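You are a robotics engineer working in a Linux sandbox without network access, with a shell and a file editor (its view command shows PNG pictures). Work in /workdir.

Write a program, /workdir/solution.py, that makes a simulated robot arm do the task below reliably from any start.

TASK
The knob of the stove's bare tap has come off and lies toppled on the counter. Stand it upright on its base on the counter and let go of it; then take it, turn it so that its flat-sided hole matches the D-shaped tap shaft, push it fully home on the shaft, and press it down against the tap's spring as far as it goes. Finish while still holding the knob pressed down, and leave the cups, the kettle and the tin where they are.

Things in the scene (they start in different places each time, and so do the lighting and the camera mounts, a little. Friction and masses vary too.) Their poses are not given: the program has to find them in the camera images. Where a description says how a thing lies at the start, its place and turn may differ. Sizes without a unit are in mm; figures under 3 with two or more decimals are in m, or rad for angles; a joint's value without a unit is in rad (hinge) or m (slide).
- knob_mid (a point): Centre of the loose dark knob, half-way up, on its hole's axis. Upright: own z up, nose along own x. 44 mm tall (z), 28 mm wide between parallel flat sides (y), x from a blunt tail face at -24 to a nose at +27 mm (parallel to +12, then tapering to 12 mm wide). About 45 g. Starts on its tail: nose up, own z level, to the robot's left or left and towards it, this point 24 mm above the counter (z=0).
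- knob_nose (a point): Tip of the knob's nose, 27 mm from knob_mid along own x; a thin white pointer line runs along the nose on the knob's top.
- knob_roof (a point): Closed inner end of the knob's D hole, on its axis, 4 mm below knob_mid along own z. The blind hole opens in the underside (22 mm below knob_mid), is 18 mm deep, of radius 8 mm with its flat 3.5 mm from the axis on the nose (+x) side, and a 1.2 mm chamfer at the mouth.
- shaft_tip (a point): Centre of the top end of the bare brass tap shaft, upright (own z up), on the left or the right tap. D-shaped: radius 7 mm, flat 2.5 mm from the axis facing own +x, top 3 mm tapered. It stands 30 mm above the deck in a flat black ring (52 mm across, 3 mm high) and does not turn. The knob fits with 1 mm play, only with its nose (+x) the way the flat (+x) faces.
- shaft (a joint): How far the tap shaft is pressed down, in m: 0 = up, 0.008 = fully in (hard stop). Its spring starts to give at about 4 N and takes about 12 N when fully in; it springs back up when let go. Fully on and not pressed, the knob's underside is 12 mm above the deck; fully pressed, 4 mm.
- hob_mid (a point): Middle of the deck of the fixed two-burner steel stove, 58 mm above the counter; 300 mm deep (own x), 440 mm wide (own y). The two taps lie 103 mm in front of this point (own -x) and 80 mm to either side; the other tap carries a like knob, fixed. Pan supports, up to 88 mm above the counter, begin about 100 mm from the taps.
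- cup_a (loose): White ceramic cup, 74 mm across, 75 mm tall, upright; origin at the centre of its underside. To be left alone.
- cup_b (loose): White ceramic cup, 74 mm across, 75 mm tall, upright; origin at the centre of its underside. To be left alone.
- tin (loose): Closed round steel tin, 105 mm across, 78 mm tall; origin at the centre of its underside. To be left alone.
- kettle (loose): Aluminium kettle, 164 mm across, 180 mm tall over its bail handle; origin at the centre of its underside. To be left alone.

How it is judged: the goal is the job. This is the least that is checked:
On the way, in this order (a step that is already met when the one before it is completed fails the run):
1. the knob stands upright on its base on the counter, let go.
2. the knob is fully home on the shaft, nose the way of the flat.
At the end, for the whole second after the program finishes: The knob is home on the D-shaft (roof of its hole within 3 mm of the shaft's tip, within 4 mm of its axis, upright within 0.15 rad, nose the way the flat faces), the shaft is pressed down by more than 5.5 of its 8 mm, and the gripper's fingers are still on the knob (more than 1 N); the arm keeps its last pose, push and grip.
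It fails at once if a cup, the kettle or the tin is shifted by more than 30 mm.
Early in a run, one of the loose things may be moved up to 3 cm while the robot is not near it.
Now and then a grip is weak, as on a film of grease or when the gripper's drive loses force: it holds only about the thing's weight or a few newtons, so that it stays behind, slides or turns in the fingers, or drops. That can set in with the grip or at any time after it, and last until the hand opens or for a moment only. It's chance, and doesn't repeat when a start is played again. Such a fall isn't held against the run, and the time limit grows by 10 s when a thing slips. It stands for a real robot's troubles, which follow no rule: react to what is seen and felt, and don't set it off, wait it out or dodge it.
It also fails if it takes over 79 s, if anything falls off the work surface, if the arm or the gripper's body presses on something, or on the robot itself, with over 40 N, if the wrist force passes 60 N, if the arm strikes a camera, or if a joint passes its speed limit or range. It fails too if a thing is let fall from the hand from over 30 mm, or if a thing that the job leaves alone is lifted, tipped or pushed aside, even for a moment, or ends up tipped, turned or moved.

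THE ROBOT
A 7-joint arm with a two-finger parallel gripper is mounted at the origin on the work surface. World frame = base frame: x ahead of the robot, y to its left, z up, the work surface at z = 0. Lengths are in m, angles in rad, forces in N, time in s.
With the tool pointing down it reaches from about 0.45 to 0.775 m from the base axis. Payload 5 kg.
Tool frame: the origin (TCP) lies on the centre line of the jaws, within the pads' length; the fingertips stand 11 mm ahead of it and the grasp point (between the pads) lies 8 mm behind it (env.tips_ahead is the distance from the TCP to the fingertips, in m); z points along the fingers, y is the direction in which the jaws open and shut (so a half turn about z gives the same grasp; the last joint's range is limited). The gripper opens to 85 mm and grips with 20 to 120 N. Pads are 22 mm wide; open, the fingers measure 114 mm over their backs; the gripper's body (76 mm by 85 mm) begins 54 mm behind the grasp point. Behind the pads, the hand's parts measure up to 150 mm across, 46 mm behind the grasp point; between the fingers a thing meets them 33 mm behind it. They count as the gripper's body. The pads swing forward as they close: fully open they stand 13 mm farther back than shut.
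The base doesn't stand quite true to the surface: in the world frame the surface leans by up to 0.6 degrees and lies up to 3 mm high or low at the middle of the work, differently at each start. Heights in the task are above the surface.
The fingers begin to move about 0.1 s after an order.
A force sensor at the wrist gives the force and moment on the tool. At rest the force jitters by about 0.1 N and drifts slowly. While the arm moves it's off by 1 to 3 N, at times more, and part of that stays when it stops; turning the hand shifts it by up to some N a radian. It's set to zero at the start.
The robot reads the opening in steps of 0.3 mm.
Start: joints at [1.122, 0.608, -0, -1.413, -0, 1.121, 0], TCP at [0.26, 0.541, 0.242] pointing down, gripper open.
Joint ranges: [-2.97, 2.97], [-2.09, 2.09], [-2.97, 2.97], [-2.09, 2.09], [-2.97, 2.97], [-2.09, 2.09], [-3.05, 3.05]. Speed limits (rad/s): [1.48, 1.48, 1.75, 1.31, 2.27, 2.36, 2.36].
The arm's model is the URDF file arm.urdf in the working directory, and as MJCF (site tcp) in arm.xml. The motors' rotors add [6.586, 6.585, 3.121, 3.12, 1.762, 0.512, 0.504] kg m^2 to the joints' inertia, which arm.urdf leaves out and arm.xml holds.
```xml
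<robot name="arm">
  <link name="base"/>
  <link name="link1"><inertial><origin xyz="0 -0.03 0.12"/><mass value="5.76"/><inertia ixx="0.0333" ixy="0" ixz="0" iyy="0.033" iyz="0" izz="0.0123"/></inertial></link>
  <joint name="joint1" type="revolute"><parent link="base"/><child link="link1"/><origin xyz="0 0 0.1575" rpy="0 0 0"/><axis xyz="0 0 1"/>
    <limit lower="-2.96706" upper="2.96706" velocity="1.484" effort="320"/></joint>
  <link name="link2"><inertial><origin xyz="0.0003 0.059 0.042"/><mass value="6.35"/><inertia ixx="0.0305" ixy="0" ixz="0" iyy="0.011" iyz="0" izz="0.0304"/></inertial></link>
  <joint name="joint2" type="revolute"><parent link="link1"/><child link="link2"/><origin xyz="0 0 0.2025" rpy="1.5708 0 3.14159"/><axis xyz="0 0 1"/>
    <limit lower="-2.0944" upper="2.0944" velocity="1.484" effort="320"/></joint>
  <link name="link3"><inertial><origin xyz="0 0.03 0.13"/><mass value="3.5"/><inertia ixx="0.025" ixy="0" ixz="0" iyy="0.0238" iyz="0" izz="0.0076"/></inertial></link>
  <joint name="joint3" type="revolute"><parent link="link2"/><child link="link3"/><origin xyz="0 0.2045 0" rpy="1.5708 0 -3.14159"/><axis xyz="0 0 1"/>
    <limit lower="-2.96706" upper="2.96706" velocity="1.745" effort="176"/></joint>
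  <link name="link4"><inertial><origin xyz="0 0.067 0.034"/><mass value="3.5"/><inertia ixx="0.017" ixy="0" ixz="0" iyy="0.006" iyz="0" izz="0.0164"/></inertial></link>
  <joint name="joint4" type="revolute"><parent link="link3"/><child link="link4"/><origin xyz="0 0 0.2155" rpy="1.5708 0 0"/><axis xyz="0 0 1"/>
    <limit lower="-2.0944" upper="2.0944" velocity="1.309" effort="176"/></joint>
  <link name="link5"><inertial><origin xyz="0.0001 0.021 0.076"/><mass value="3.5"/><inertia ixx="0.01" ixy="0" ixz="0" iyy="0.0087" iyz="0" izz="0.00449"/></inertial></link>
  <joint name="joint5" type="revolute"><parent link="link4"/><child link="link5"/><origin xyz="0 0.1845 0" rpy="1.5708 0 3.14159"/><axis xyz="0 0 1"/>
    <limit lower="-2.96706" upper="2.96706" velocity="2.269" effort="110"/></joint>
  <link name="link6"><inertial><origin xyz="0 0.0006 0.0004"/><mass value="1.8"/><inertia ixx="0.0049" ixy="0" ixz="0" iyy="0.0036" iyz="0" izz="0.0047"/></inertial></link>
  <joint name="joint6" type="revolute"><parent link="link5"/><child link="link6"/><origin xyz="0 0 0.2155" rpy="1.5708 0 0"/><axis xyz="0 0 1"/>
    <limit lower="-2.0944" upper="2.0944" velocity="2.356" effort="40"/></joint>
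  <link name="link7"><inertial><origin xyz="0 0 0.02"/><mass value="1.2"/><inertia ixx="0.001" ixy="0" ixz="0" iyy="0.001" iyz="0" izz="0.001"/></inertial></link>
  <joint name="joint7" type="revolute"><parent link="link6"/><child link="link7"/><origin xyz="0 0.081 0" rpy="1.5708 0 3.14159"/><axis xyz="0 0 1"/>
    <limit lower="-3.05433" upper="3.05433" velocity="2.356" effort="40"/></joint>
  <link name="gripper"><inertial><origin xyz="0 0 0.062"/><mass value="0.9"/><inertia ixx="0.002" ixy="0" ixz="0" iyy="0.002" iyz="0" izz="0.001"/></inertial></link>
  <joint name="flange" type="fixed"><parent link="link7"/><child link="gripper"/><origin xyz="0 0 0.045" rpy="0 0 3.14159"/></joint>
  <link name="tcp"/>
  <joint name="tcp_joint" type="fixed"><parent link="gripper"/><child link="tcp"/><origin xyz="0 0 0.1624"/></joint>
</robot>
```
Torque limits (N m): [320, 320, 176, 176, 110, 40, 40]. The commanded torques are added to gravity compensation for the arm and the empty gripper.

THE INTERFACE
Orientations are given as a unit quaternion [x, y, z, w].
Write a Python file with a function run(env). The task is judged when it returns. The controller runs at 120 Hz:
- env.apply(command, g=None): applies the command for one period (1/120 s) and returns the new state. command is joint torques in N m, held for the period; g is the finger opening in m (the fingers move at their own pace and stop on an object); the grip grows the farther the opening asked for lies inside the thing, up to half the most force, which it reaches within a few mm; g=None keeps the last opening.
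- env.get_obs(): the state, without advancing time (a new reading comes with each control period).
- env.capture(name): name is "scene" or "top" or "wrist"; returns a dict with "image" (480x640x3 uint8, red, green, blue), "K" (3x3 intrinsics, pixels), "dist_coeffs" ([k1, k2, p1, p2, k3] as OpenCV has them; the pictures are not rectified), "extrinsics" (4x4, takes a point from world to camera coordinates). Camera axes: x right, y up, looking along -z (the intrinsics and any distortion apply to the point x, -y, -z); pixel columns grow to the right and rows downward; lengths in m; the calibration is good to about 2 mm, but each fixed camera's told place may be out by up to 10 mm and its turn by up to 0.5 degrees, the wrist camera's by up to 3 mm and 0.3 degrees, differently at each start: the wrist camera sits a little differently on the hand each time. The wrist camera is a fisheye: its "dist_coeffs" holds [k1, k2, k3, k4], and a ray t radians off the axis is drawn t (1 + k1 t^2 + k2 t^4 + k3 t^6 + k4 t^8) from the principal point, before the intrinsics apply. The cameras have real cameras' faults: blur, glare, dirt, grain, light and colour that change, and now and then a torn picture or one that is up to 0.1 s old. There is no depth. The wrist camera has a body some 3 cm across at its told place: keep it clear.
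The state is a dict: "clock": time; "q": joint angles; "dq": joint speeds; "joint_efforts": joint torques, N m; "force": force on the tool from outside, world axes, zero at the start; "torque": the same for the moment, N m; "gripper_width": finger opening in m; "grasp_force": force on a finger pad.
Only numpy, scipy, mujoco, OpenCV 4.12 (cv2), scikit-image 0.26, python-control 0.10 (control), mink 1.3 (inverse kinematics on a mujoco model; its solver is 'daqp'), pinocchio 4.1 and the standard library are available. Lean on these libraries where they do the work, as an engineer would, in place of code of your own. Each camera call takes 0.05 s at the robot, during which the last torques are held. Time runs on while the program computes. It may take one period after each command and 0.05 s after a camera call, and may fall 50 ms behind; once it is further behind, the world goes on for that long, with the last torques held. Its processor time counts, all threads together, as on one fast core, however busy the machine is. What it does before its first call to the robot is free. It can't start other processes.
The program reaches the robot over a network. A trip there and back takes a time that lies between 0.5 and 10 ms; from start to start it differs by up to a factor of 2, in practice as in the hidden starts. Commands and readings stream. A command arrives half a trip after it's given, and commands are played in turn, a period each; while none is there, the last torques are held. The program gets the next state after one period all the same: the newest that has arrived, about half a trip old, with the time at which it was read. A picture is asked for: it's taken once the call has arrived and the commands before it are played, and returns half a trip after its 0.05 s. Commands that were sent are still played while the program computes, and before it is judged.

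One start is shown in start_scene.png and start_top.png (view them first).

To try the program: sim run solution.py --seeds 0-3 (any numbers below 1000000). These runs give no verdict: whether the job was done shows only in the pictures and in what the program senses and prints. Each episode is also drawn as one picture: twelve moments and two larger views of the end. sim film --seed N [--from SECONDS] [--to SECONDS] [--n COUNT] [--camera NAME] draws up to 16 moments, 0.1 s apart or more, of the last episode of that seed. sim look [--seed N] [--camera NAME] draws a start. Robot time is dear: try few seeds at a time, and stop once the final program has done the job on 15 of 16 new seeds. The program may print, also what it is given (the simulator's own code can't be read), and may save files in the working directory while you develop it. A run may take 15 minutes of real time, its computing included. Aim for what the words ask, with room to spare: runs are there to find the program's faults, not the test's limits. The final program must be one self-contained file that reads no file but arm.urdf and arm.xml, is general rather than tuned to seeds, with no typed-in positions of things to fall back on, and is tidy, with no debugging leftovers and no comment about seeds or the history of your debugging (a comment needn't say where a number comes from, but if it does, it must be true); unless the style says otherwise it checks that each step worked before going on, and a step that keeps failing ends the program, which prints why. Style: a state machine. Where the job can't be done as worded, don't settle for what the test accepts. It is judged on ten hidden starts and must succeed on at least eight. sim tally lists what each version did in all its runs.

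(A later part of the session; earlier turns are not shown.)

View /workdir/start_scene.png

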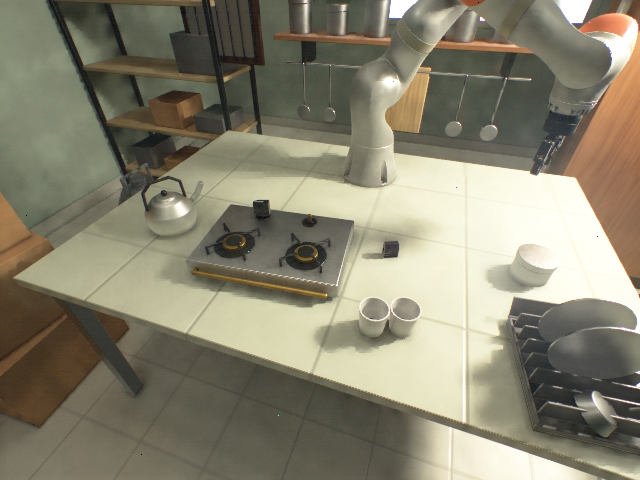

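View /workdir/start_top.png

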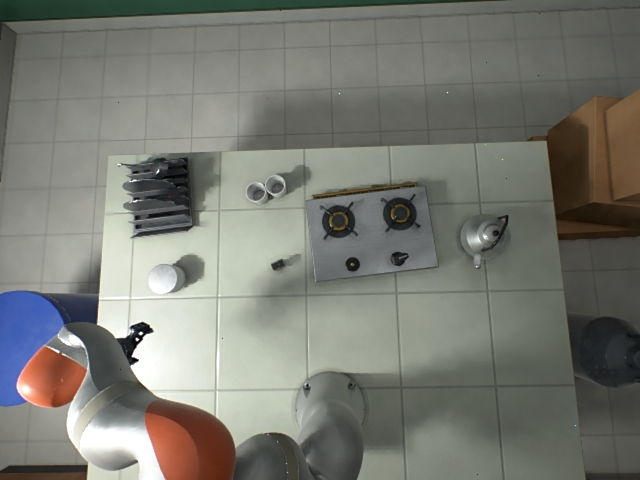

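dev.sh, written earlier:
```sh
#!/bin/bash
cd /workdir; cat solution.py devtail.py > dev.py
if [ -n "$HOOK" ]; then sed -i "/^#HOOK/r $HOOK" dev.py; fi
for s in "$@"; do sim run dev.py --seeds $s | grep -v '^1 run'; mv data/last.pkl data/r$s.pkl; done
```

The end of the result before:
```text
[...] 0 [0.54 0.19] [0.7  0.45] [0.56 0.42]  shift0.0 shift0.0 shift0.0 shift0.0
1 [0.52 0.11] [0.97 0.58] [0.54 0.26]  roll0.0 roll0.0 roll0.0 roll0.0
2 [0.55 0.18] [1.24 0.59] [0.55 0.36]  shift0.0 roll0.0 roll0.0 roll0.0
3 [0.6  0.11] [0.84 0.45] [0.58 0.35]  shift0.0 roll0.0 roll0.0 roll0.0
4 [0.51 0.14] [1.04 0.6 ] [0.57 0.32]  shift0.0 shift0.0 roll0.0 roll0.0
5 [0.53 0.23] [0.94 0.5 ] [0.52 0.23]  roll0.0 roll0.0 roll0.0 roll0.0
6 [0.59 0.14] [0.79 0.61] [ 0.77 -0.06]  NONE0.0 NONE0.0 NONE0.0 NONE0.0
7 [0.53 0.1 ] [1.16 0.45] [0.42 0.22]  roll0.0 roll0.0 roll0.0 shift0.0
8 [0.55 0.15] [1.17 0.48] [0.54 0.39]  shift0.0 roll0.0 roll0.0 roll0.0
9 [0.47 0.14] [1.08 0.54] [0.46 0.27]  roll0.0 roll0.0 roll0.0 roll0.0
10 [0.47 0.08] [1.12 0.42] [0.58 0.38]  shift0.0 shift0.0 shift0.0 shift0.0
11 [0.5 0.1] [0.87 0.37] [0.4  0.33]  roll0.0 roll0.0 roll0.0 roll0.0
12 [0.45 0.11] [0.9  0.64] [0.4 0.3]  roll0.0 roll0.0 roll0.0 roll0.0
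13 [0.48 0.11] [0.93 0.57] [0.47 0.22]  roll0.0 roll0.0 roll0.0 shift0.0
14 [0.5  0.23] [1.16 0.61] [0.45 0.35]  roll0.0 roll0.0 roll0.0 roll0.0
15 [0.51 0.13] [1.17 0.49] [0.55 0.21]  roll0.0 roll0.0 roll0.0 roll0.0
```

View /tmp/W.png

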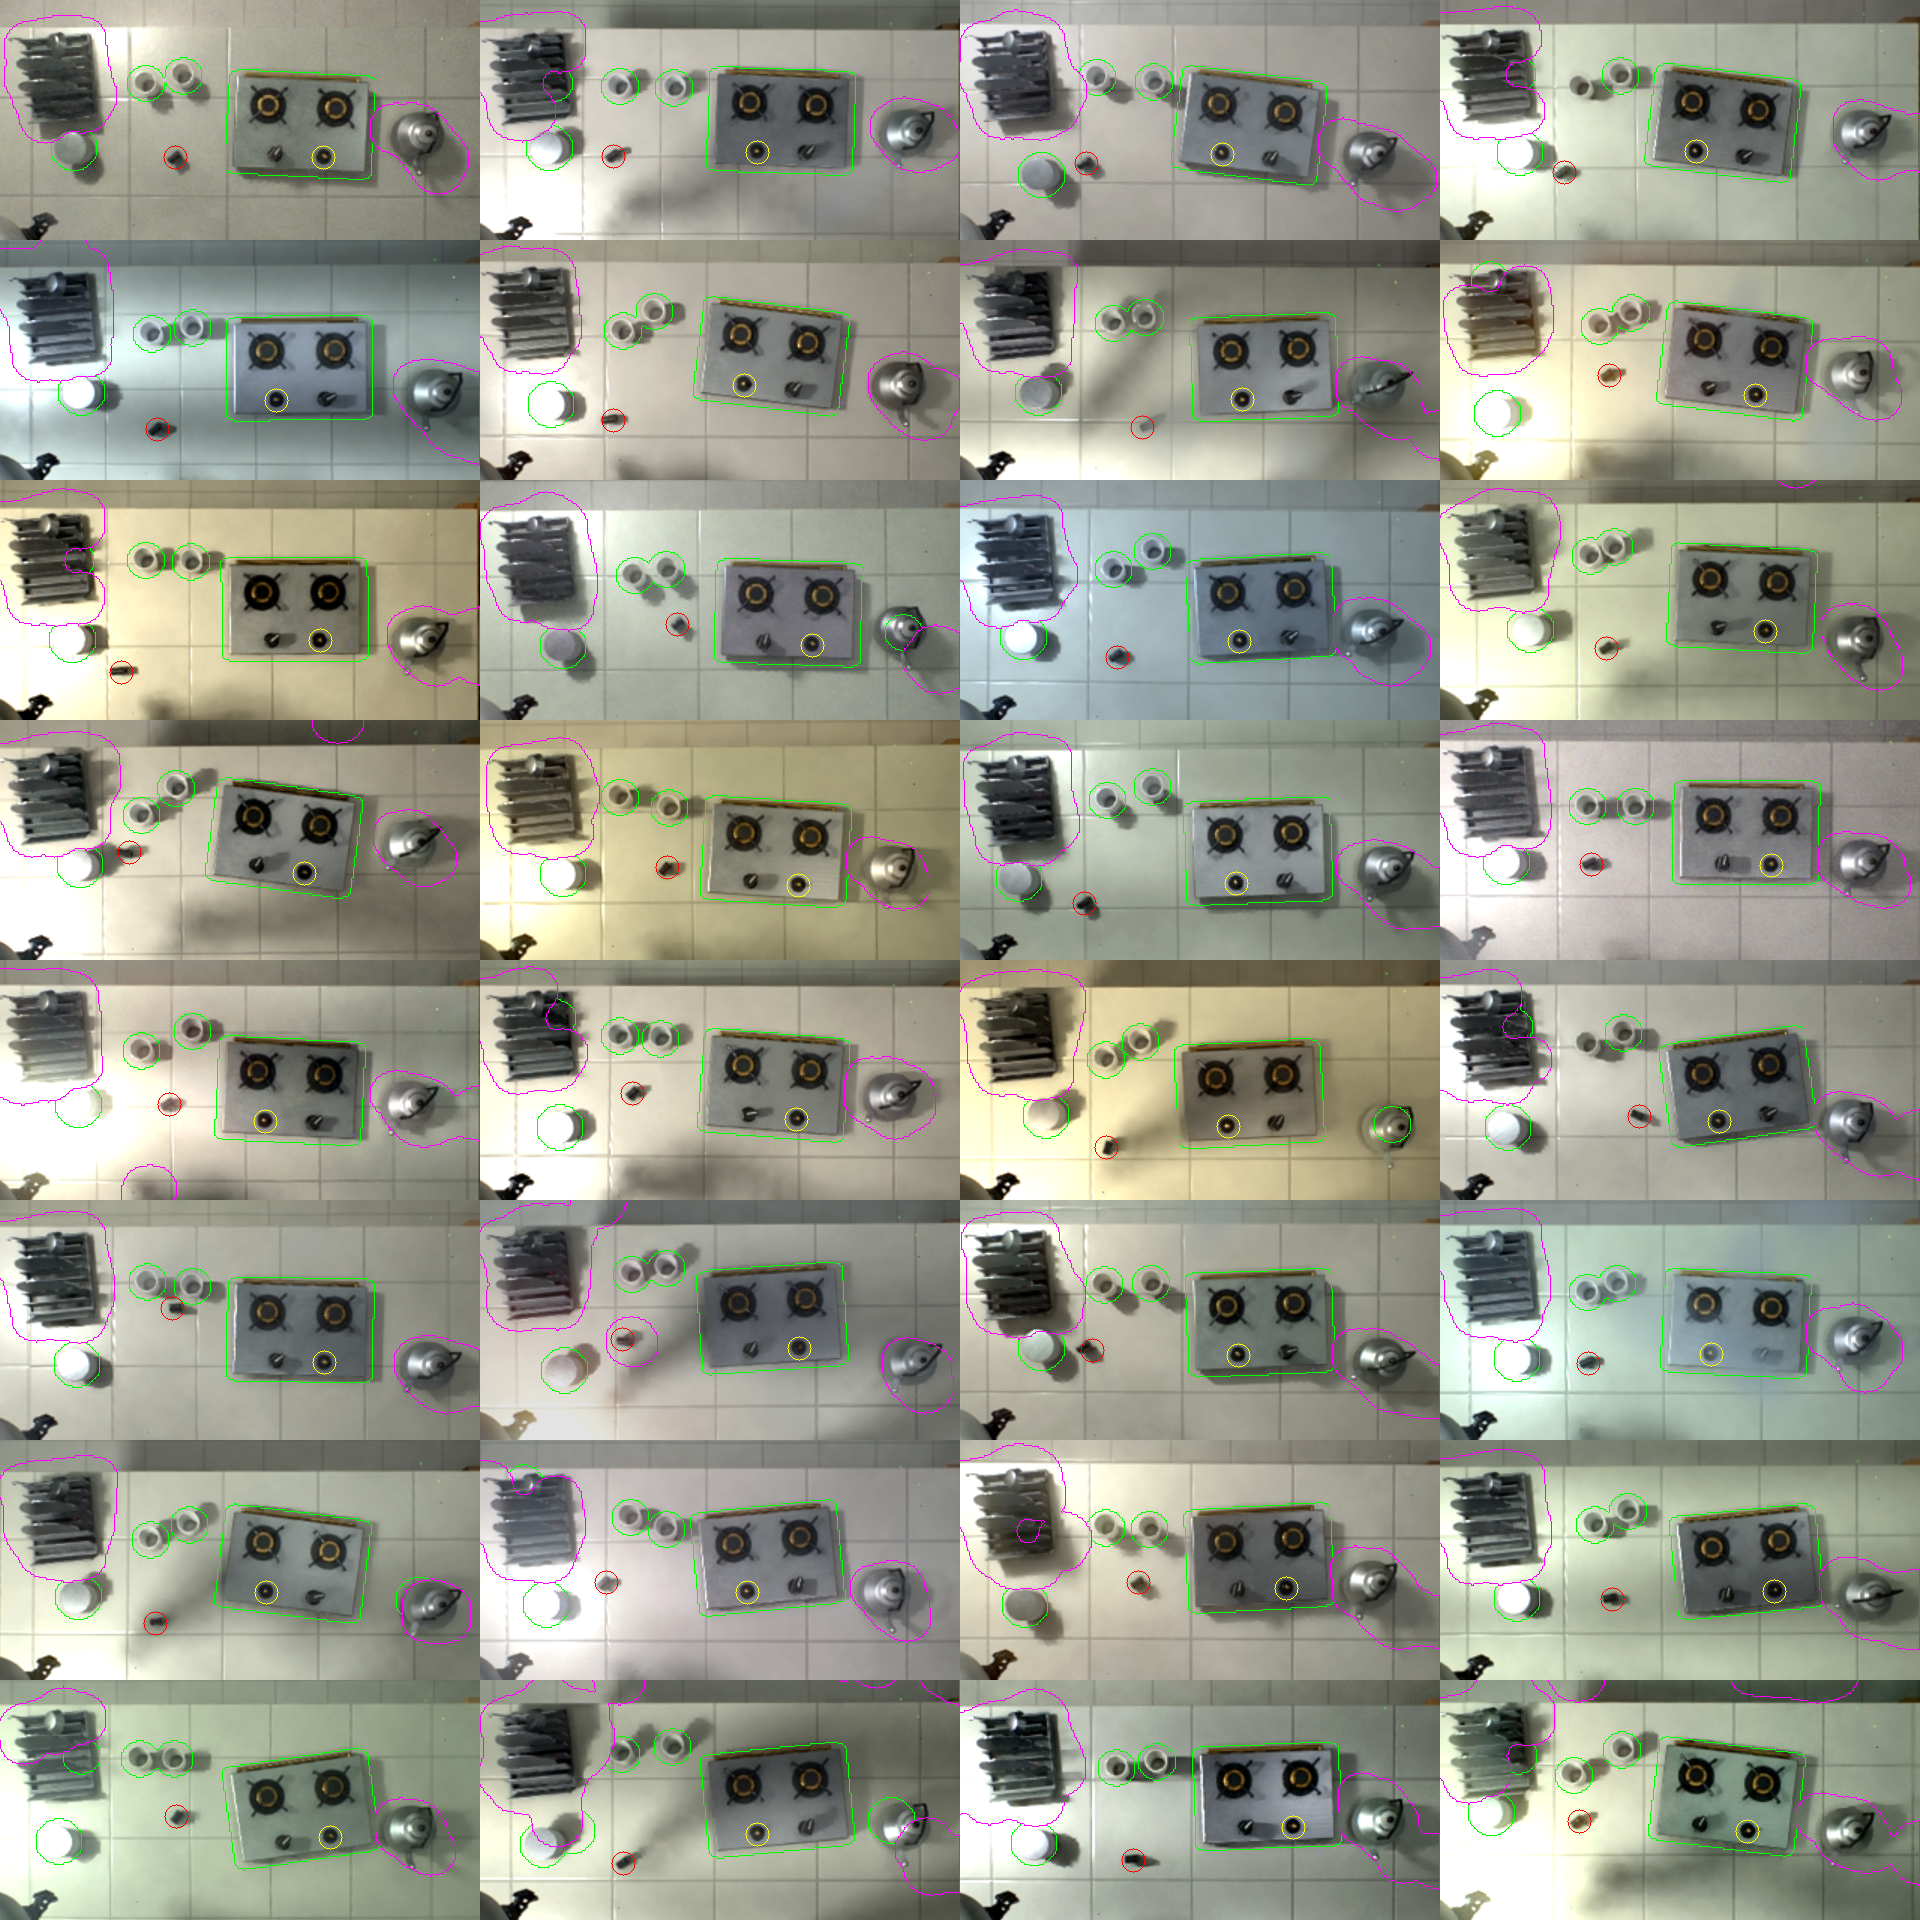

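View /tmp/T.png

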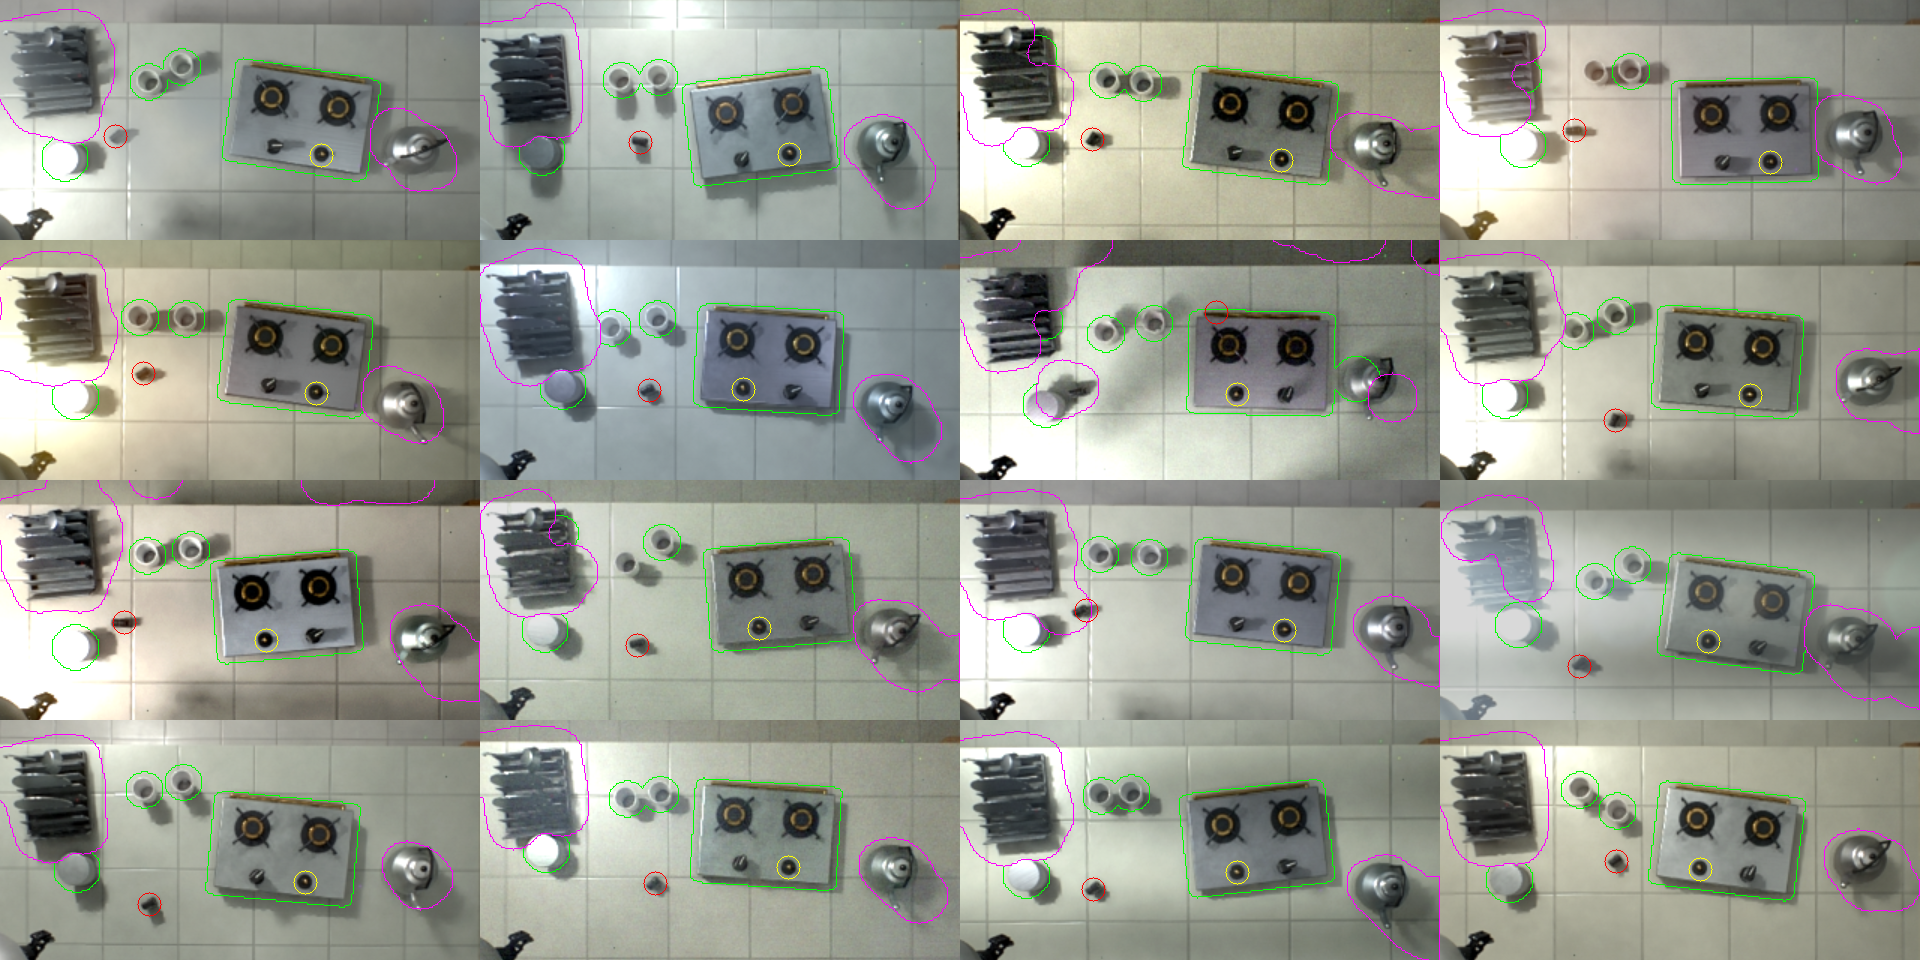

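```bash
cd /workdir; cat > /tmp/t9.py <<'E'
import sys;sys.path.insert(0,'/tmp')
from off import *
from multiprocessing import Pool
import itertools
src=open('/tmp/t8.py').read();exec(src[src.index('class Env'):src.index('def one')])
def feats(s):
    j=Job(Env(pickle.load(open(f'data/s{s}.pkl','rb'))));j.arm.step=lambda *a:0;j.survey();F=[]
    for v in j.bare_deck:
        p=v.plan(BENCH,.075);f=edge_field(p,.6,.02);u=edge_field(p,.8,.02,False)
        F.append([outline_score(f,BENCH,[circle(.029)]),outline_score(f,BENCH,[circle(.040)[::-1]]),outline_score(u,BENCH,[circle(.037)],False),outline_score(u,BENCH,[circle(.031)],False)])
    return np.array(F),~j.on_deck(BENCH.xy,.015)&(REACH>.3)
D=Pool(4).map(feats,range(48))
def sc(F,w): a=np.tensordot(w,F,(0,1)).astype('f4');return a[0]+cv2.dilate(a[1],BENCH.disc(.02))
box=(BENCH.xy[...,0]>.66)&(BENCH.xy[...,0]<.9)&(BENCH.xy[...,1]>.12)&(BENCH.xy[...,1]<.45)
lab=[[p[1] for p in BENCH.peaks(sc(F,[1,1,1,0])*box*m,2,.06)] for F,m in D]
R=[]
for w in itertools.product((0,1,2),repeat=4):
    if max(w)==0: continue
    M=[]
    for (F,m),l in zip(D,lab):
        S=sc(F,np.array(w,float))*m;d=[BENCH.distance(x) for x in l]
        M.append(min(S[x<.011].max() for x in d)/S[(d[0]>.03)&(d[1]>.03)].max())
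    R.append((np.sort(M)[:4].mean(),w,np.sort(M)[:5],np.median(M)))
for r in sorted(R,key=lambda r:-r[0])[:6]: print(r)
E
OMP_NUM_THREADS=1 OPENBLAS_NUM_THREADS=1 python /tmp/t9.py
```

```text
(np.float32(1.4818722), (2, 2, 1, 2), array([1.4 , 1.44, 1.54, 1.56, 1.61], dtype=float32), np.float32(1.7969797))
(np.float32(1.4681458), (2, 2, 2, 1), array([1.38, 1.41, 1.5 , 1.59, 1.59], dtype=float32), np.float32(1.7874432))
(np.float32(1.456311), (1, 1, 0, 2), array([1.33, 1.47, 1.5 , 1.52, 1.58], dtype=float32), np.float32(1.834461))
(np.float32(1.4517826), (1, 1, 1, 1), array([1.3 , 1.42, 1.52, 1.57, 1.61], dtype=float32), np.float32(1.822576))
(np.float32(1.4517826), (2, 2, 2, 2), array([1.3 , 1.42, 1.52, 1.57, 1.61], dtype=float32), np.float32(1.822576))
(np.float32(1.4242226), (1, 1, 0, 1), array([1.37, 1.41, 1.43, 1.49, 1.57], dtype=float32), np.float32(1.695923))
```

```bash
cd /workdir; python - <<'E'
import sys;sys.path.insert(0,'/tmp')
from ed import Ed
r=Ed()
r('''        field = edge_field(view.plan(BENCH, height), 0.6, 0.02)
        scores.append(outline_score(field, BENCH, [circle(radius - 0.008), circle(radius + 0.003)[::-1]]))
''','''        image = view.plan(BENCH, height)
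        light_band = [circle(radius - 0.008), circle(radius + 0.003)[::-1]]
        rim_edges = [circle(radius - 0.006), circle(radius)]
        scores.append(outline_score(edge_field(image, 0.6, 0.02), BENCH, light_band)
                      + outline_score(edge_field(image, 0.8, 0.02, signed=False), BENCH, rim_edges, signed=False))
''')
r("""        clutter = find_clutter(views, beside_stove, self.tick)
        spots = self.knob_spots(views, self.counter) * beside_stove * np.where(clutter, 0.5, 1)
""","""        spots = self.knob_spots(views, self.counter) * beside_stove
""")
r("~self.on_deck(BENCH.xy, 0.015)","~self.on_deck(BENCH.xy, 0.02)")
r("self.stove_heights(), beside_stove\n","self.stove_heights(), beside_stove & (BENCH.distance(xy) > 0.04)\n")
r.save()
E
./dev.sh 6 36 20 38 | grep -v 'find_marks\|peaks_\|drawn'
```

```text
seed 6: ran (47.78 s, 0.11 s of it while the program computed)
  peaks (forces smoothed over 0.04 s; joint_speed as a share of its limit): {'wrist_N': 25.07, 'joint_speed': 0.78}
  printed:
      0.3 s  survey
      1.3 s  measure_tap
                intersect_sightings [ 502.74 -118.79   62.7 ] [-1.11 -0.75 -0.21] 0.01
                find_flat -59.2 3
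      6.7 s  search_knob
      7.5 s  measure_knob
                find_knob fit 0.46 ptr 1.0 [535.62 414.36  25.29] up [ 1.  0. -0.] x [-0.  0.] z [-0.17  0.99]
     11.0 s  shift
     16.9 s  measure_knob
                find_knob fit 0.49 ptr 1.0 [473.65 268.25  26.18] up [ 1.  0. -0.] x [-0.  0.] z [-0.14  0.99]
     20.2 s  roll
     27.9 s  measure_knob
                find_knob fit 0.60 ptr 1.0 [474.37 266.41  24.48] up [0. 0. 1.] x [ 0.11 -0.99] z [0. 0.]
     31.7 s  take
             failed: the grip is weak
     34.5 s  put_back
             failed: the knob does not reach the counter
     37.5 s  put_back
             failed: the knob does not reach the counter
     40.5 s  put_back
             failed: the knob does not reach the counter
     43.5 s  put_back
             failed: the knob does not reach the counter
    giving up: put_back failed 4 times, last because the knob does not reach the counter
       final offset [-345.38  172.93  -73.51] F [ 0.19 -1.63  4.39] wrist mean 117 max gap 0.067
seed 36: ran (42.23 s, 0.17 s of it while the program computed)
  peaks (forces smoothed over 0.04 s; joint_speed as a share of its limit): {'wrist_N': 27.77, 'joint_speed': 0.78}
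  printed:
      0.3 s  survey
      1.4 s  measure_tap
                intersect_sightings [ 475.91 -274.98   59.77] [-1.48  0.13  0.04] 0.00
                find_flat -22.2 3
      7.0 s  search_knob
      7.8 s  measure_knob
                find_knob fit 0.62 ptr 1.0 [661.72 195.74  22.09] up [ 1.  0. -0.] x [-0.  0.] z [-0.05  1.  ]
     11.4 s  shift
     17.7 s  measure_knob
                find_knob fit 0.62 ptr 1.0 [503.57 223.46  22.93] up [ 1.  0. -0.] x [-0.  0.] z [-0.06  1.  ]
     20.7 s  roll
     28.3 s  measure_knob
                find_knob fit 0.56 ptr 1.0 [504.44 220.09  19.39] up [0. 0. 1.] x [ 0.03 -1.  ] z [0. 0.]
     32.1 s  take
     35.2 s  carry
     38.1 s  fit_on_shaft
     39.0 s  press
             knob 26.5 of 26 mm down, slid -0.5 mm, 22.4 N felt, grip 62 N
     40.9 s  done: the knob is home and held pressed down
       final offset [ 0.11 -0.    0.04] F [-0.24  0.18 21.83] wrist mean 86 max gap 0.083
seed 20: ran (32.2 s, 0.12 s of it while the program computed)
  peaks (forces smoothed over 0.04 s; joint_speed as a share of its limit): {'wrist_N': 27.31, 'joint_speed': 0.78}
  printed:
      0.3 s  survey
      1.4 s  measure_tap
                intersect_sightings [ 482.84 -113.76   60.03] [-0.3  -0.51 -0.15] 0.04
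                find_flat -15.4 3
      6.7 s  search_knob
      7.5 s  measure_knob
                find_knob fit 0.56 ptr 1.0 [384.33 267.51  22.28] up [ 1.  0. -0.] x [-0.  0.] z [-0.66  0.76]
     11.1 s  roll
     18.9 s  measure_knob
                find_knob fit 0.60 ptr 1.0 [435.04 267.08  19.53] up [0. 0. 1.] x [ 0.66 -0.75] z [0. 0.]
     22.5 s  take
     25.6 s  carry
     28.1 s  fit_on_shaft
     29.0 s  press
             knob 27.1 of 26 mm down, slid -1.0 mm, 21.9 N felt, grip 62 N
     30.9 s  done: the knob is home and held pressed down
       final offset [ 0.29 -0.07 -0.08] F [ 1.78 -0.98 21.67] wrist mean 4 max gap 0.075
seed 38: ran (28.43 s, 0.2 s of it while the program computed)
  peaks (forces smoothed over 0.04 s; joint_speed as a share of its limit): {'wrist_N': 16.0, 'joint_speed': 0.78}
  printed:
      0.3 s  survey
      1.4 s  measure_tap
                intersect_sightings [ 492.31 -133.99   59.37] [-0.96 -1.88 -0.53] 0.10
                find_flat -45.4 3
      6.7 s  search_knob
      7.5 s  measure_knob
                find_knob fit 0.61 ptr 1.0 [546.15 372.75  20.17] up [ 1.  0. -0.] x [-0.  0.] z [-0.55  0.83]
     11.1 s  shift
             failed: the grip is weak
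     15.1 s  put_back
             failed: the knob does not reach the counter
     18.1 s  put_back
             failed: the knob does not reach the counter
     21.1 s  put_back
             failed: the knob does not reach the counter
     24.1 s  put_back
             failed: the knob does not reach the counter
    giving up: put_back failed 4 times, last because the knob does not reach the counter
       final offset [-330.81  394.19  -70.08] F [-0.24 -0.01  1.36] wrist mean 17 max gap 0.067
```

```bash
cd /workdir; cat > /tmp/t10.py <<'E'
import pickle,numpy as np,sys
np.set_printoptions(precision=1,suppress=True,linewidth=170)
T=pickle.load(open(f'/workdir/data/r{sys.argv[1]}.pkl','rb'))['trace']
for r in T[(T[:,0]>float(sys.argv[2]))&(T[:,0]<float(sys.argv[3]))][::int(sys.argv[4])]: print(round(r[0],2),r[8:11],np.r_[r[11]*1e3,r[12]],r[13:16]*1e3,r[18].round(4),r[19])
E
python /tmp/t10.py 6 33 36 15; echo; python /tmp/t10.py 38 14 16.5 15; echo;python /tmp/t10.py 7 22 24.2 15
```

```text
33.01 [-0.2 -1.1 -0.7] [54.1  0. ] [474.2 266.5  50.4] nan 0.05399999999999999
33.13 [-0.4 -1.4 -1. ] [54.1  0. ] [474.2 266.5  38.3] nan 0.05399999999999999
33.26 [-0.4 -1.6 -0.3] [54.1  0. ] [474.2 266.5  34.6] nan 0.05399999999999999
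33.38 [-0.3 -1.7  0.1] [54.1  0. ] [474.2 266.5  34.5] nan 0.0
33.51 [-0.4 -1.7 -0. ] [43.2  0. ] [474.2 266.5  34.5] nan 0.0
33.63 [ 0.8 -0.9  5. ] [26.8 58.8] [474.3 266.6  34.7] nan 0.0
33.76 [-0.8 -2.   6.8] [26.8 60.2] [474.4 266.6  34.7] nan 0.0
34.04 [ 0.4 -0.9 -0.4] [27.9  2.5] [474.  266.6  34.1] nan 0.0
34.17 [-0.3 -1.8 -1.2] [27.9  2.4] [474.  266.4  35.5] nan 0.0
34.29 [-0.1 -1.6 -0.3] [27.9  1.9] [474.2 266.4  42. ] nan 0.0
34.42 [-0.1 -1.6  0.5] [27.9  2.3] [474.2 266.5  46.3] nan 0.0
34.54 [ 0.3 -1.3  0.6] [27.9  2.5] [474.1 266.4  46.1] 0.045 0.0
34.67 [ 0.2 -1.2  0.1] [27.9  2.8] [473.9 266.2  43.5] 0.0419 0.0
34.79 [-0.3 -2.1  0.1] [27.9  3.2] [473.7 266.1  39.9] 0.0387 0.0
34.92 [-0.1 -1.7  0.1] [27.9  2.6] [473.7 266.   36.3] 0.0356 0.0
35.04 [-0.4 -1.8  0.8] [27.9  2.5] [473.7 266.1  32.9] 0.0325 0.0
35.17 [-0.6 -1.3  0.2] [27.9  2.5] [473.9 266.2  29.7] 0.0294 0.0
35.29 [-0.6 -1.6  0.3] [27.9  2.5] [474.2 266.3  26.5] 0.0262 0.0
35.42 [-0.3 -1.6  0.2] [27.9  2.5] [474.4 266.4  23.3] 0.0231 0.0
35.54 [-1.2 -2.2  0.5] [27.3 59. ] [474.5 266.5  21.9] 0.02 0.0
35.67 [-0.3 -1.7 -0.3] [27.3 58.9] [474.7 266.6  21.7] 0.0195 0.0
35.79 [-1.  -2.1  7.1] [27.3 59.8] [474.7 266.6  21.6] 0.0195 0.0
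35.92 [ 0.4 -1.6  3.7] [27.3 59.5] [474.7 266.6  21.7] 0.0195 0.0

14.01 [-0.3  0.5 -1.3] [54.1  0. ] [546.1 372.7  43. ] nan 0.054000000000000006
14.13 [ 0.3  0.6 -0.8] [54.1  0. ] [546.1 372.7  31.5] nan 0.054000000000000006
14.26 [-0.1  0.1 -0.3] [54.1  0. ] [546.1 372.7  28.3] nan 0.054000000000000006
14.38 [-0.1 -0.  -0. ] [54.1  0. ] [546.1 372.7  28.1] nan 0.0
14.51 [-0.1  0.2 -0.3] [42.1  0. ] [546.1 372.7  28.1] nan 0.0
14.63 [-0.9 -0.5 -1.6] [26.5 59. ] [546.3 372.8  28.5] nan 0.0
14.76 [ 0.   0.1 -0.9] [26.5 59.3] [546.2 372.8  28.5] nan 0.0
14.88 [-0.3  0.5 -0.8] [27.3 28.7] [546.  372.7  33.1] nan 0.0
15.01 [0.  0.6 0.1] [27.9  7. ] [546.1 372.7  41.3] nan 0.0
15.13 [-0.   0.4 -0.8] [27.9  6.9] [546.1 372.7  43.1] nan 0.0
15.26 [ 0.1  0.5 -0.4] [27.9  6.9] [545.9 372.5  41. ] 0.0399 0.0
15.38 [ 0.1 -0.1 -0.6] [27.9  6.9] [545.6 372.3  37.3] 0.0368 0.0
15.51 [ 0.1  0.1 -0.5] [27.9  6.9] [545.4 372.2  33.6] 0.0337 0.0
15.63 [-0.1 -0.1 -0.4] [27.9  6.9] [545.4 372.2  30.4] 0.0306 0.0
15.76 [-0.4  0.   0.4] [27.9  6.9] [545.5 372.2  27.4] 0.0274 0.0
15.88 [-0.3  0.2  0.8] [27.9  6.9] [545.6 372.3  24.5] 0.0243 0.0
16.01 [-0.4  0.1  1. ] [27.9  6.9] [545.7 372.5  21.5] 0.0212 0.0
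16.13 [-0.2  0.   0.8] [27.9  6.9] [545.9 372.6  18.3] 0.0181 0.0
16.26 [-0.3 -0.   0.7] [27.9  6.9] [546.  372.7  15.1] 0.0149 0.0
16.38 [-0.3  0.  -0.6] [27.1 59.5] [546.4 372.9  14.2] 0.0132 0.0

22.01 [-0.9 -0.1 -0.1] [54.1  0. ] [436.9 261.5  49.8] nan 0.05399999999999999
22.13 [-0.7 -0.9 -1.4] [54.1  0. ] [436.9 261.5  34.7] nan 0.05399999999999999
22.26 [-0.5 -0.6 -0.4] [54.1  0. ] [436.8 261.5  28.5] nan 0.05399999999999999
22.38 [-0.8 -0.5  0.3] [54.1  0. ] [436.9 261.5  27.9] nan 0.0
22.51 [-0.6 -0.5  0.3] [49.4  0. ] [436.8 261.4  27.9] nan 0.0
22.63 [-0.4 -0.6  0.3] [30.7  0. ] [436.8 261.5  27.9] nan 0.0
22.76 [-1.3 -0.5  3.6] [27.1 60.9] [437.  261.5  28.1] nan 0.0
22.88 [-0.8 -0.3 -1.5] [27.1 60.6] [436.8 261.5  29.7] nan 0.0
23.01 [-1.  -0.8 -0.7] [27.9  2.2] [436.8 261.5  38.6] nan 0.0
23.13 [-0.9 -0.6  1.3] [27.9  0.8] [436.9 261.5  46.6] nan 0.0
23.26 [-0.1 -1.   0.8] [27.9  1.8] [436.9 261.5  47.9] 0.0477 0.0
23.38 [-0.9 -0.4  0.3] [27.9  2.4] [436.3 261.4  46.3] 0.0445 0.0
23.51 [-0.2  0.2 -0.2] [27.9  1.8] [436.4 261.3  44.3] nan 0.0
23.63 [-0.8 -0.5  0.1] [28.2  0. ] [436.3 261.3  44.6] nan 0.05399999999999999
23.76 [-0.5 -0.4  0.2] [46.  0.] [436.3 261.3  44.7] nan 0.05399999999999999
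23.88 [-0.6 -0.3  0.1] [54.1  0. ] [436.3 261.3  44.6] nan 0.05399999999999999
24.01 [-0.7 -0.6 -0.8] [54.1  0. ] [436.3 261.3  45.1] nan 0.05399999999999999
24.13 [-0.6 -1.2 -1.4] [54.1  0. ] [436.4 261.3  51.2] nan 0.05399999999999999
```

```bash
cd /workdir; python - <<'E'
import sys;sys.path.insert(0,'/tmp')
from ed import Ed
r=Ed()
r.cut('''        """Lower the knob until the floor''',"        else:\n            raise StepFailed(\"the knob does not reach",'''        """Lower the knob until the floor bears it, or it has slid up in the hand; let go and lift away."""
        arm = self.arm
        arm.wait(0.1)
        unloaded = arm.obs["force"][2]
        for _ in range(round(3 / PERIOD)):
            self.check_held()
            borne = arm.sink(raised(release, -0.012), 0.025, 8.0) > 4.5 and arm.obs["force"][2] - unloaded > 3
            if borne or arm.pose().p[2] < release.p[2] - (0.005 if self.firm() else 0.001):
                break
''')
r('''        if depth > SHAFT_TRAVEL + 0.003:
''','''        if depth > 0.004 + np.interp(felt, [0, 8], [0, SHAFT_TRAVEL]):
''')
r.save()
E
cat > /tmp/drop.py <<'E'
_S={'t':None,'done':False}
_carry=Job.carry
def carry(self):
    if _S['t'] is None: _S['t']=self.arm.obs['clock']+DELAY
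    return _carry(self)
Job.carry=carry
_st2=Arm.step
def _step2(s,*a):
    if _S['t'] and _S['t']<s.obs['clock']<_S['t']+0.3:
        if not _S['done']: print('   INJECT drop at',s.pose().p*1e3);_S['done']=True
        g=s.opening;s.opening=0.033;_st2(s,*a);s.opening=g
    else: _st2(s,*a)
Arm.step=_step2
E
for x in "6 0.35" "38 0.6" "9 0.85" "10 1.1"; do set -- $x; sed "s/DELAY/$2/" /tmp/drop.py > /tmp/h.py; HOOK=/tmp/h.py ./dev.sh $1 | grep -v 'find_marks\|find_flat\|intersect\|survey\|measure_tap'; done
```

```text
seed 6: ran (83.63 s, 0.88 s of it while the program computed)
  peaks (forces smoothed over 0.04 s; joint_speed as a share of its limit): {'wrist_N': 27.99, 'joint_speed': 0.78}
  printed:
      6.7 s  search_knob
      7.5 s  measure_knob
                find_knob fit 0.46 ptr 1.0 [535.55 414.03  25.16] up [ 1.  0. -0.] x [-0.  0.] z [-0.17  0.99]
     11.1 s  shift
     18.8 s  measure_knob
                find_knob fit 0.51 ptr 1.0 [474.42 273.67  25.72] up [ 1.  0. -0.] x [-0.  0.] z [-0.15  0.99]
     22.0 s  roll
     30.0 s  measure_knob
                find_knob fit 0.60 ptr 1.0 [475.06 271.28  24.49] up [0. 0. 1.] x [ 0.12 -0.99] z [0. 0.]
     33.8 s  take
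     36.9 s  carry
       INJECT drop at [497.5  220.5   61.36]
             failed: the knob has slipped out of the hand
     38.6 s  withdraw
     39.7 s  stand_aside
     41.6 s  search_knob
     42.4 s  measure_knob
                find_knob fit 0.66 ptr -0.1 [492.58  77.13  19.32] up [0. 1. 0.] x [ 0.92 -0.4 ] z [-0.4  -0.92]
                find_knob fit 0.64 ptr -0.1 [492.67  77.18  19.  ] up [0. 1. 0.] x [ 0.92 -0.4 ] z [-0.4  -0.92]
     50.8 s  shift
     56.8 s  measure_knob
                find_knob fit 0.63 ptr -0.2 [493.17 216.05  18.45] up [0. 1. 0.] x [0.99 0.1 ] z [ 0.1  -0.99]
     60.6 s  roll
     67.9 s  measure_knob
                find_knob fit 0.55 ptr 1.0 [443.52 216.15  24.59] up [0. 0. 1.] x [0.99 0.12] z [0. 0.]
     71.8 s  take
     74.9 s  carry
     77.2 s  fit_on_shaft
     78.1 s  press
             knob 23.8 of 26 mm down, slid 6.6 mm, 10.5 N felt, grip 66 N
             failed: the knob is on the shaft, but not held fully down
     79.6 s  regrip
     80.8 s  press
             knob 24.2 of 26 mm down, slid 1.8 mm, 19.7 N felt, grip 66 N
     82.3 s  done: the knob is home and held pressed down
       final offset [-0.04  0.09  0.02] F [ 0.2  -1.23 22.59] wrist mean 117 max gap 0.083
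seed 6 drawn, picture: /workdir/pics/film_70_6.png
seed 38: ran (78.27 s, 1.66 s of it while the program computed)
  peaks (forces smoothed over 0.04 s; joint_speed as a share of its limit): {'wrist_N': 27.54, 'joint_speed': 0.78}
  printed:
      6.7 s  search_knob
      7.5 s  measure_knob
                find_knob fit 0.63 ptr 1.0 [545.98 372.98  20.5 ] up [ 1.  0. -0.] x [-0.  0.] z [-0.55  0.83]
     11.1 s  shift
     20.1 s  measure_knob
                find_knob fit 0.64 ptr 1.0 [449.43 278.81  20.11] up [ 1.  0. -0.] x [-0.  0.] z [-0.56  0.83]
     23.6 s  roll
     31.4 s  measure_knob
                find_knob fit 0.56 ptr 1.0 [450.49 277.28  18.33] up [0. 0. 1.] x [ 0.54 -0.84] z [0. 0.]
     35.0 s  take
     38.1 s  carry
       INJECT drop at [512.51 113.03 106.54]
             failed: the knob has slipped out of the hand
     39.8 s  withdraw
     40.9 s  stand_aside
     42.8 s  search_knob
     43.6 s  measure_knob
                find_knob fit 0.29 ptr 0.0 [-285.51  784.51   12.66] up [0. 1. 0.] x [0.96 0.28] z [ 0.28 -0.96]
                find_knob fit 0.25 ptr 0.7 [-338.65  782.11   20.86] up [ 1.  0. -0.] x [ 0. -0.] z [ 1.   -0.03]
             failed: the wrist camera does not find the knob there
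     51.0 s  stand_aside
     52.7 s  search_knob
     53.6 s  measure_knob
                find_knob fit 0.24 ptr 0.0 [-303.24  704.47   19.72] up [ 0.  0. -1.] x [0.92 0.38] z [ 0. -0.]
                find_knob fit 0.24 ptr 0.0 [-270.79  634.49    7.6 ] up [ 0. -1. -0.] x [-1. -0.] z [ 0. -1.]
             failed: the wrist camera does not find the knob there
     62.2 s  stand_aside
     63.9 s  search_knob
     64.8 s  measure_knob
                find_knob fit 0.53 ptr 1.0 [527.67  -7.66  77.51] up [0. 0. 1.] x [ 0.86 -0.51] z [0. 0.]
     68.6 s  take
     71.9 s  carry
     74.2 s  fit_on_shaft
     75.1 s  press
             knob 25.1 of 26 mm down, slid 0.3 mm, 22.4 N felt, grip 62 N
     77.0 s  done: the knob is home and held pressed down
       final offset [0.19 0.19 0.61] F [ 0.24 -0.03 22.1 ] wrist mean 17 max gap 0.067
seed 38 drawn, picture: /workdir/pics/film_71_38.png
seed 9: ran (85.42 s, 0.75 s of it while the program computed)
  peaks (forces smoothed over 0.04 s; joint_speed as a share of its limit): {'wrist_N': 27.4, 'joint_speed': 0.78}
  printed:
      6.8 s  search_knob
      7.6 s  measure_knob
                find_knob fit 0.58 ptr 1.0 [476.84 280.51  21.86] up [ 1.  0. -0.] x [-0.  0.] z [-0.22  0.98]
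     11.1 s  roll
     18.9 s  measure_knob
                find_knob fit 0.58 ptr 1.0 [477.61 278.93  18.63] up [0. 0. 1.] x [ 0.22 -0.98] z [0. 0.]
     22.6 s  take
     25.7 s  carry
       INJECT drop at [541.25  51.68 122.97]
             failed: the knob has slipped out of the hand
     27.6 s  withdraw
     28.8 s  stand_aside
     30.6 s  search_knob
     31.5 s  measure_knob
                find_knob fit 0.54 ptr 0.0 [497.28 -99.38  73.01] up [0. 1. 0.] x [ 0.74 -0.67] z [-0.67 -0.74]
                find_knob fit 0.53 ptr -0.2 [497.1  -99.3   72.84] up [0. 1. 0.] x [ 0.74 -0.67] z [-0.67 -0.74]
     40.0 s  shift
             failed: the grip is weak
     42.9 s  put_back
             failed: the knob has slipped out of the hand
     43.0 s  withdraw
     44.2 s  measure_knob
                find_knob fit 0.53 ptr -0.1 [497.77 -98.73  72.91] up [0. 1. 0.] x [ 0.75 -0.66] z [-0.66 -0.75]
     47.4 s  shift
             failed: the grip is weak
     49.9 s  put_back
     51.9 s  measure_knob
                find_knob fit 0.53 ptr -0.1 [497.15 -98.86  73.01] up [0. 1. 0.] x [ 0.75 -0.66] z [-0.66 -0.75]
     55.0 s  shift
     61.4 s  measure_knob
                find_knob fit 0.62 ptr 0.0 [479.41 195.55  13.84] up [0. 1. 0.] x [ 0.98 -0.21] z [-0.21 -0.98]
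     64.4 s  roll
     72.0 s  measure_knob
                find_knob fit 0.60 ptr 1.0 [479.98 196.17  19.  ] up [0. 0. 1.] x [ 0.98 -0.22] z [0. 0.]
     75.9 s  take
     79.0 s  carry
     81.3 s  fit_on_shaft
     82.2 s  press
             knob 25.7 of 26 mm down, slid 0.3 mm, 22.1 N felt, grip 62 N
     84.1 s  done: the knob is home and held pressed down
       final offset [ 0.14 -0.02  0.05] F [-0.68 -1.07 21.24] wrist mean 89 max gap 0.067
seed 9 drawn, picture: /workdir/pics/film_72_9.png
seed 10: ran (96.54 s, 2.61 s of it while the program computed)
  peaks (forces smoothed over 0.04 s; joint_speed as a share of its limit): {'wrist_N': 18.55, 'joint_speed': 0.78}
  printed:
      7.1 s  search_knob
      7.9 s  measure_knob
                find_knob fit 0.58 ptr 1.0 [583.82 381.78  23.58] up [ 1.  0. -0.] x [-0.  0.] z [-0.48  0.88]
     11.6 s  shift
     19.6 s  measure_knob
                find_knob fit 0.61 ptr 1.0 [544.82 248.67  23.27] up [ 1.  0. -0.] x [-0.  0.] z [-0.5   0.87]
     22.4 s  roll
     30.0 s  measure_knob
                find_knob fit 0.53 ptr 1.0 [547.18 245.3   20.48] up [0. 0. 1.] x [ 0.5  -0.87] z [0. 0.]
     33.5 s  take
             failed: the grip is weak
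     36.3 s  put_back
     38.3 s  measure_knob
                find_knob fit 0.55 ptr 1.0 [546.63 245.11  20.31] up [0. 0. 1.] x [ 0.5  -0.87] z [0. 0.]
     41.6 s  take
     44.7 s  carry
       INJECT drop at [ 570.24 -166.44  186.43]
             failed: the knob has slipped out of the hand
     46.7 s  withdraw
     47.8 s  stand_aside
     50.0 s  search_knob
     50.8 s  measure_knob
                find_knob fit 0.52 ptr -0.1 [ 564.49 -259.15   70.03] up [0. 1. 0.] x [ 0.36 -0.93] z [-0.93 -0.36]
                find_knob fit 0.52 ptr -0.2 [ 564.34 -258.73   70.35] up [ 0. -1. -0.] x [ 0.35 -0.94] z [0.94 0.35]
             failed: there is no room to grip the knob where it lies
     59.7 s  stand_aside
     61.9 s  search_knob
     62.8 s  measure_knob
                find_knob fit 0.54 ptr -0.1 [ 564.37 -258.89   69.91] up [0. 1. 0.] x [ 0.36 -0.93] z [-0.93 -0.36]
                find_knob fit 0.55 ptr -0.1 [ 564.31 -258.69   70.13] up [0. 1. 0.] x [ 0.36 -0.93] z [-0.93 -0.36]
             failed: there is no room to grip the knob where it lies
     71.5 s  stand_aside
     73.7 s  search_knob
     74.5 s  measure_knob
                find_knob fit 0.55 ptr -0.1 [ 564.29 -258.93   70.09] up [0. 1. 0.] x [ 0.36 -0.93] z [-0.93 -0.36]
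                find_knob fit 0.56 ptr -0.1 [ 564.35 -258.8    70.34] up [0. 1. 0.] x [ 0.36 -0.93] z [-0.93 -0.36]
             failed: there is no room to grip the knob where it lies
     83.3 s  stand_aside
     85.5 s  search_knob
     86.4 s  measure_knob
                find_knob fit 0.55 ptr -0.1 [ 564.33 -258.65   70.08] up [0. 1. 0.] x [ 0.36 -0.93] z [-0.93 -0.36]
                find_knob fit 0.56 ptr -0.1 [ 564.39 -258.64   69.96] up [0. 1. 0.] x [ 0.36 -0.93] z [-0.93 -0.36]
             failed: there is no room to grip the knob where it lies
    giving up: measure_knob failed 4 times, last because there is no room to grip the knob where it lies
seed 10 drawn, picture: /workdir/pics/film_73_10.png
```

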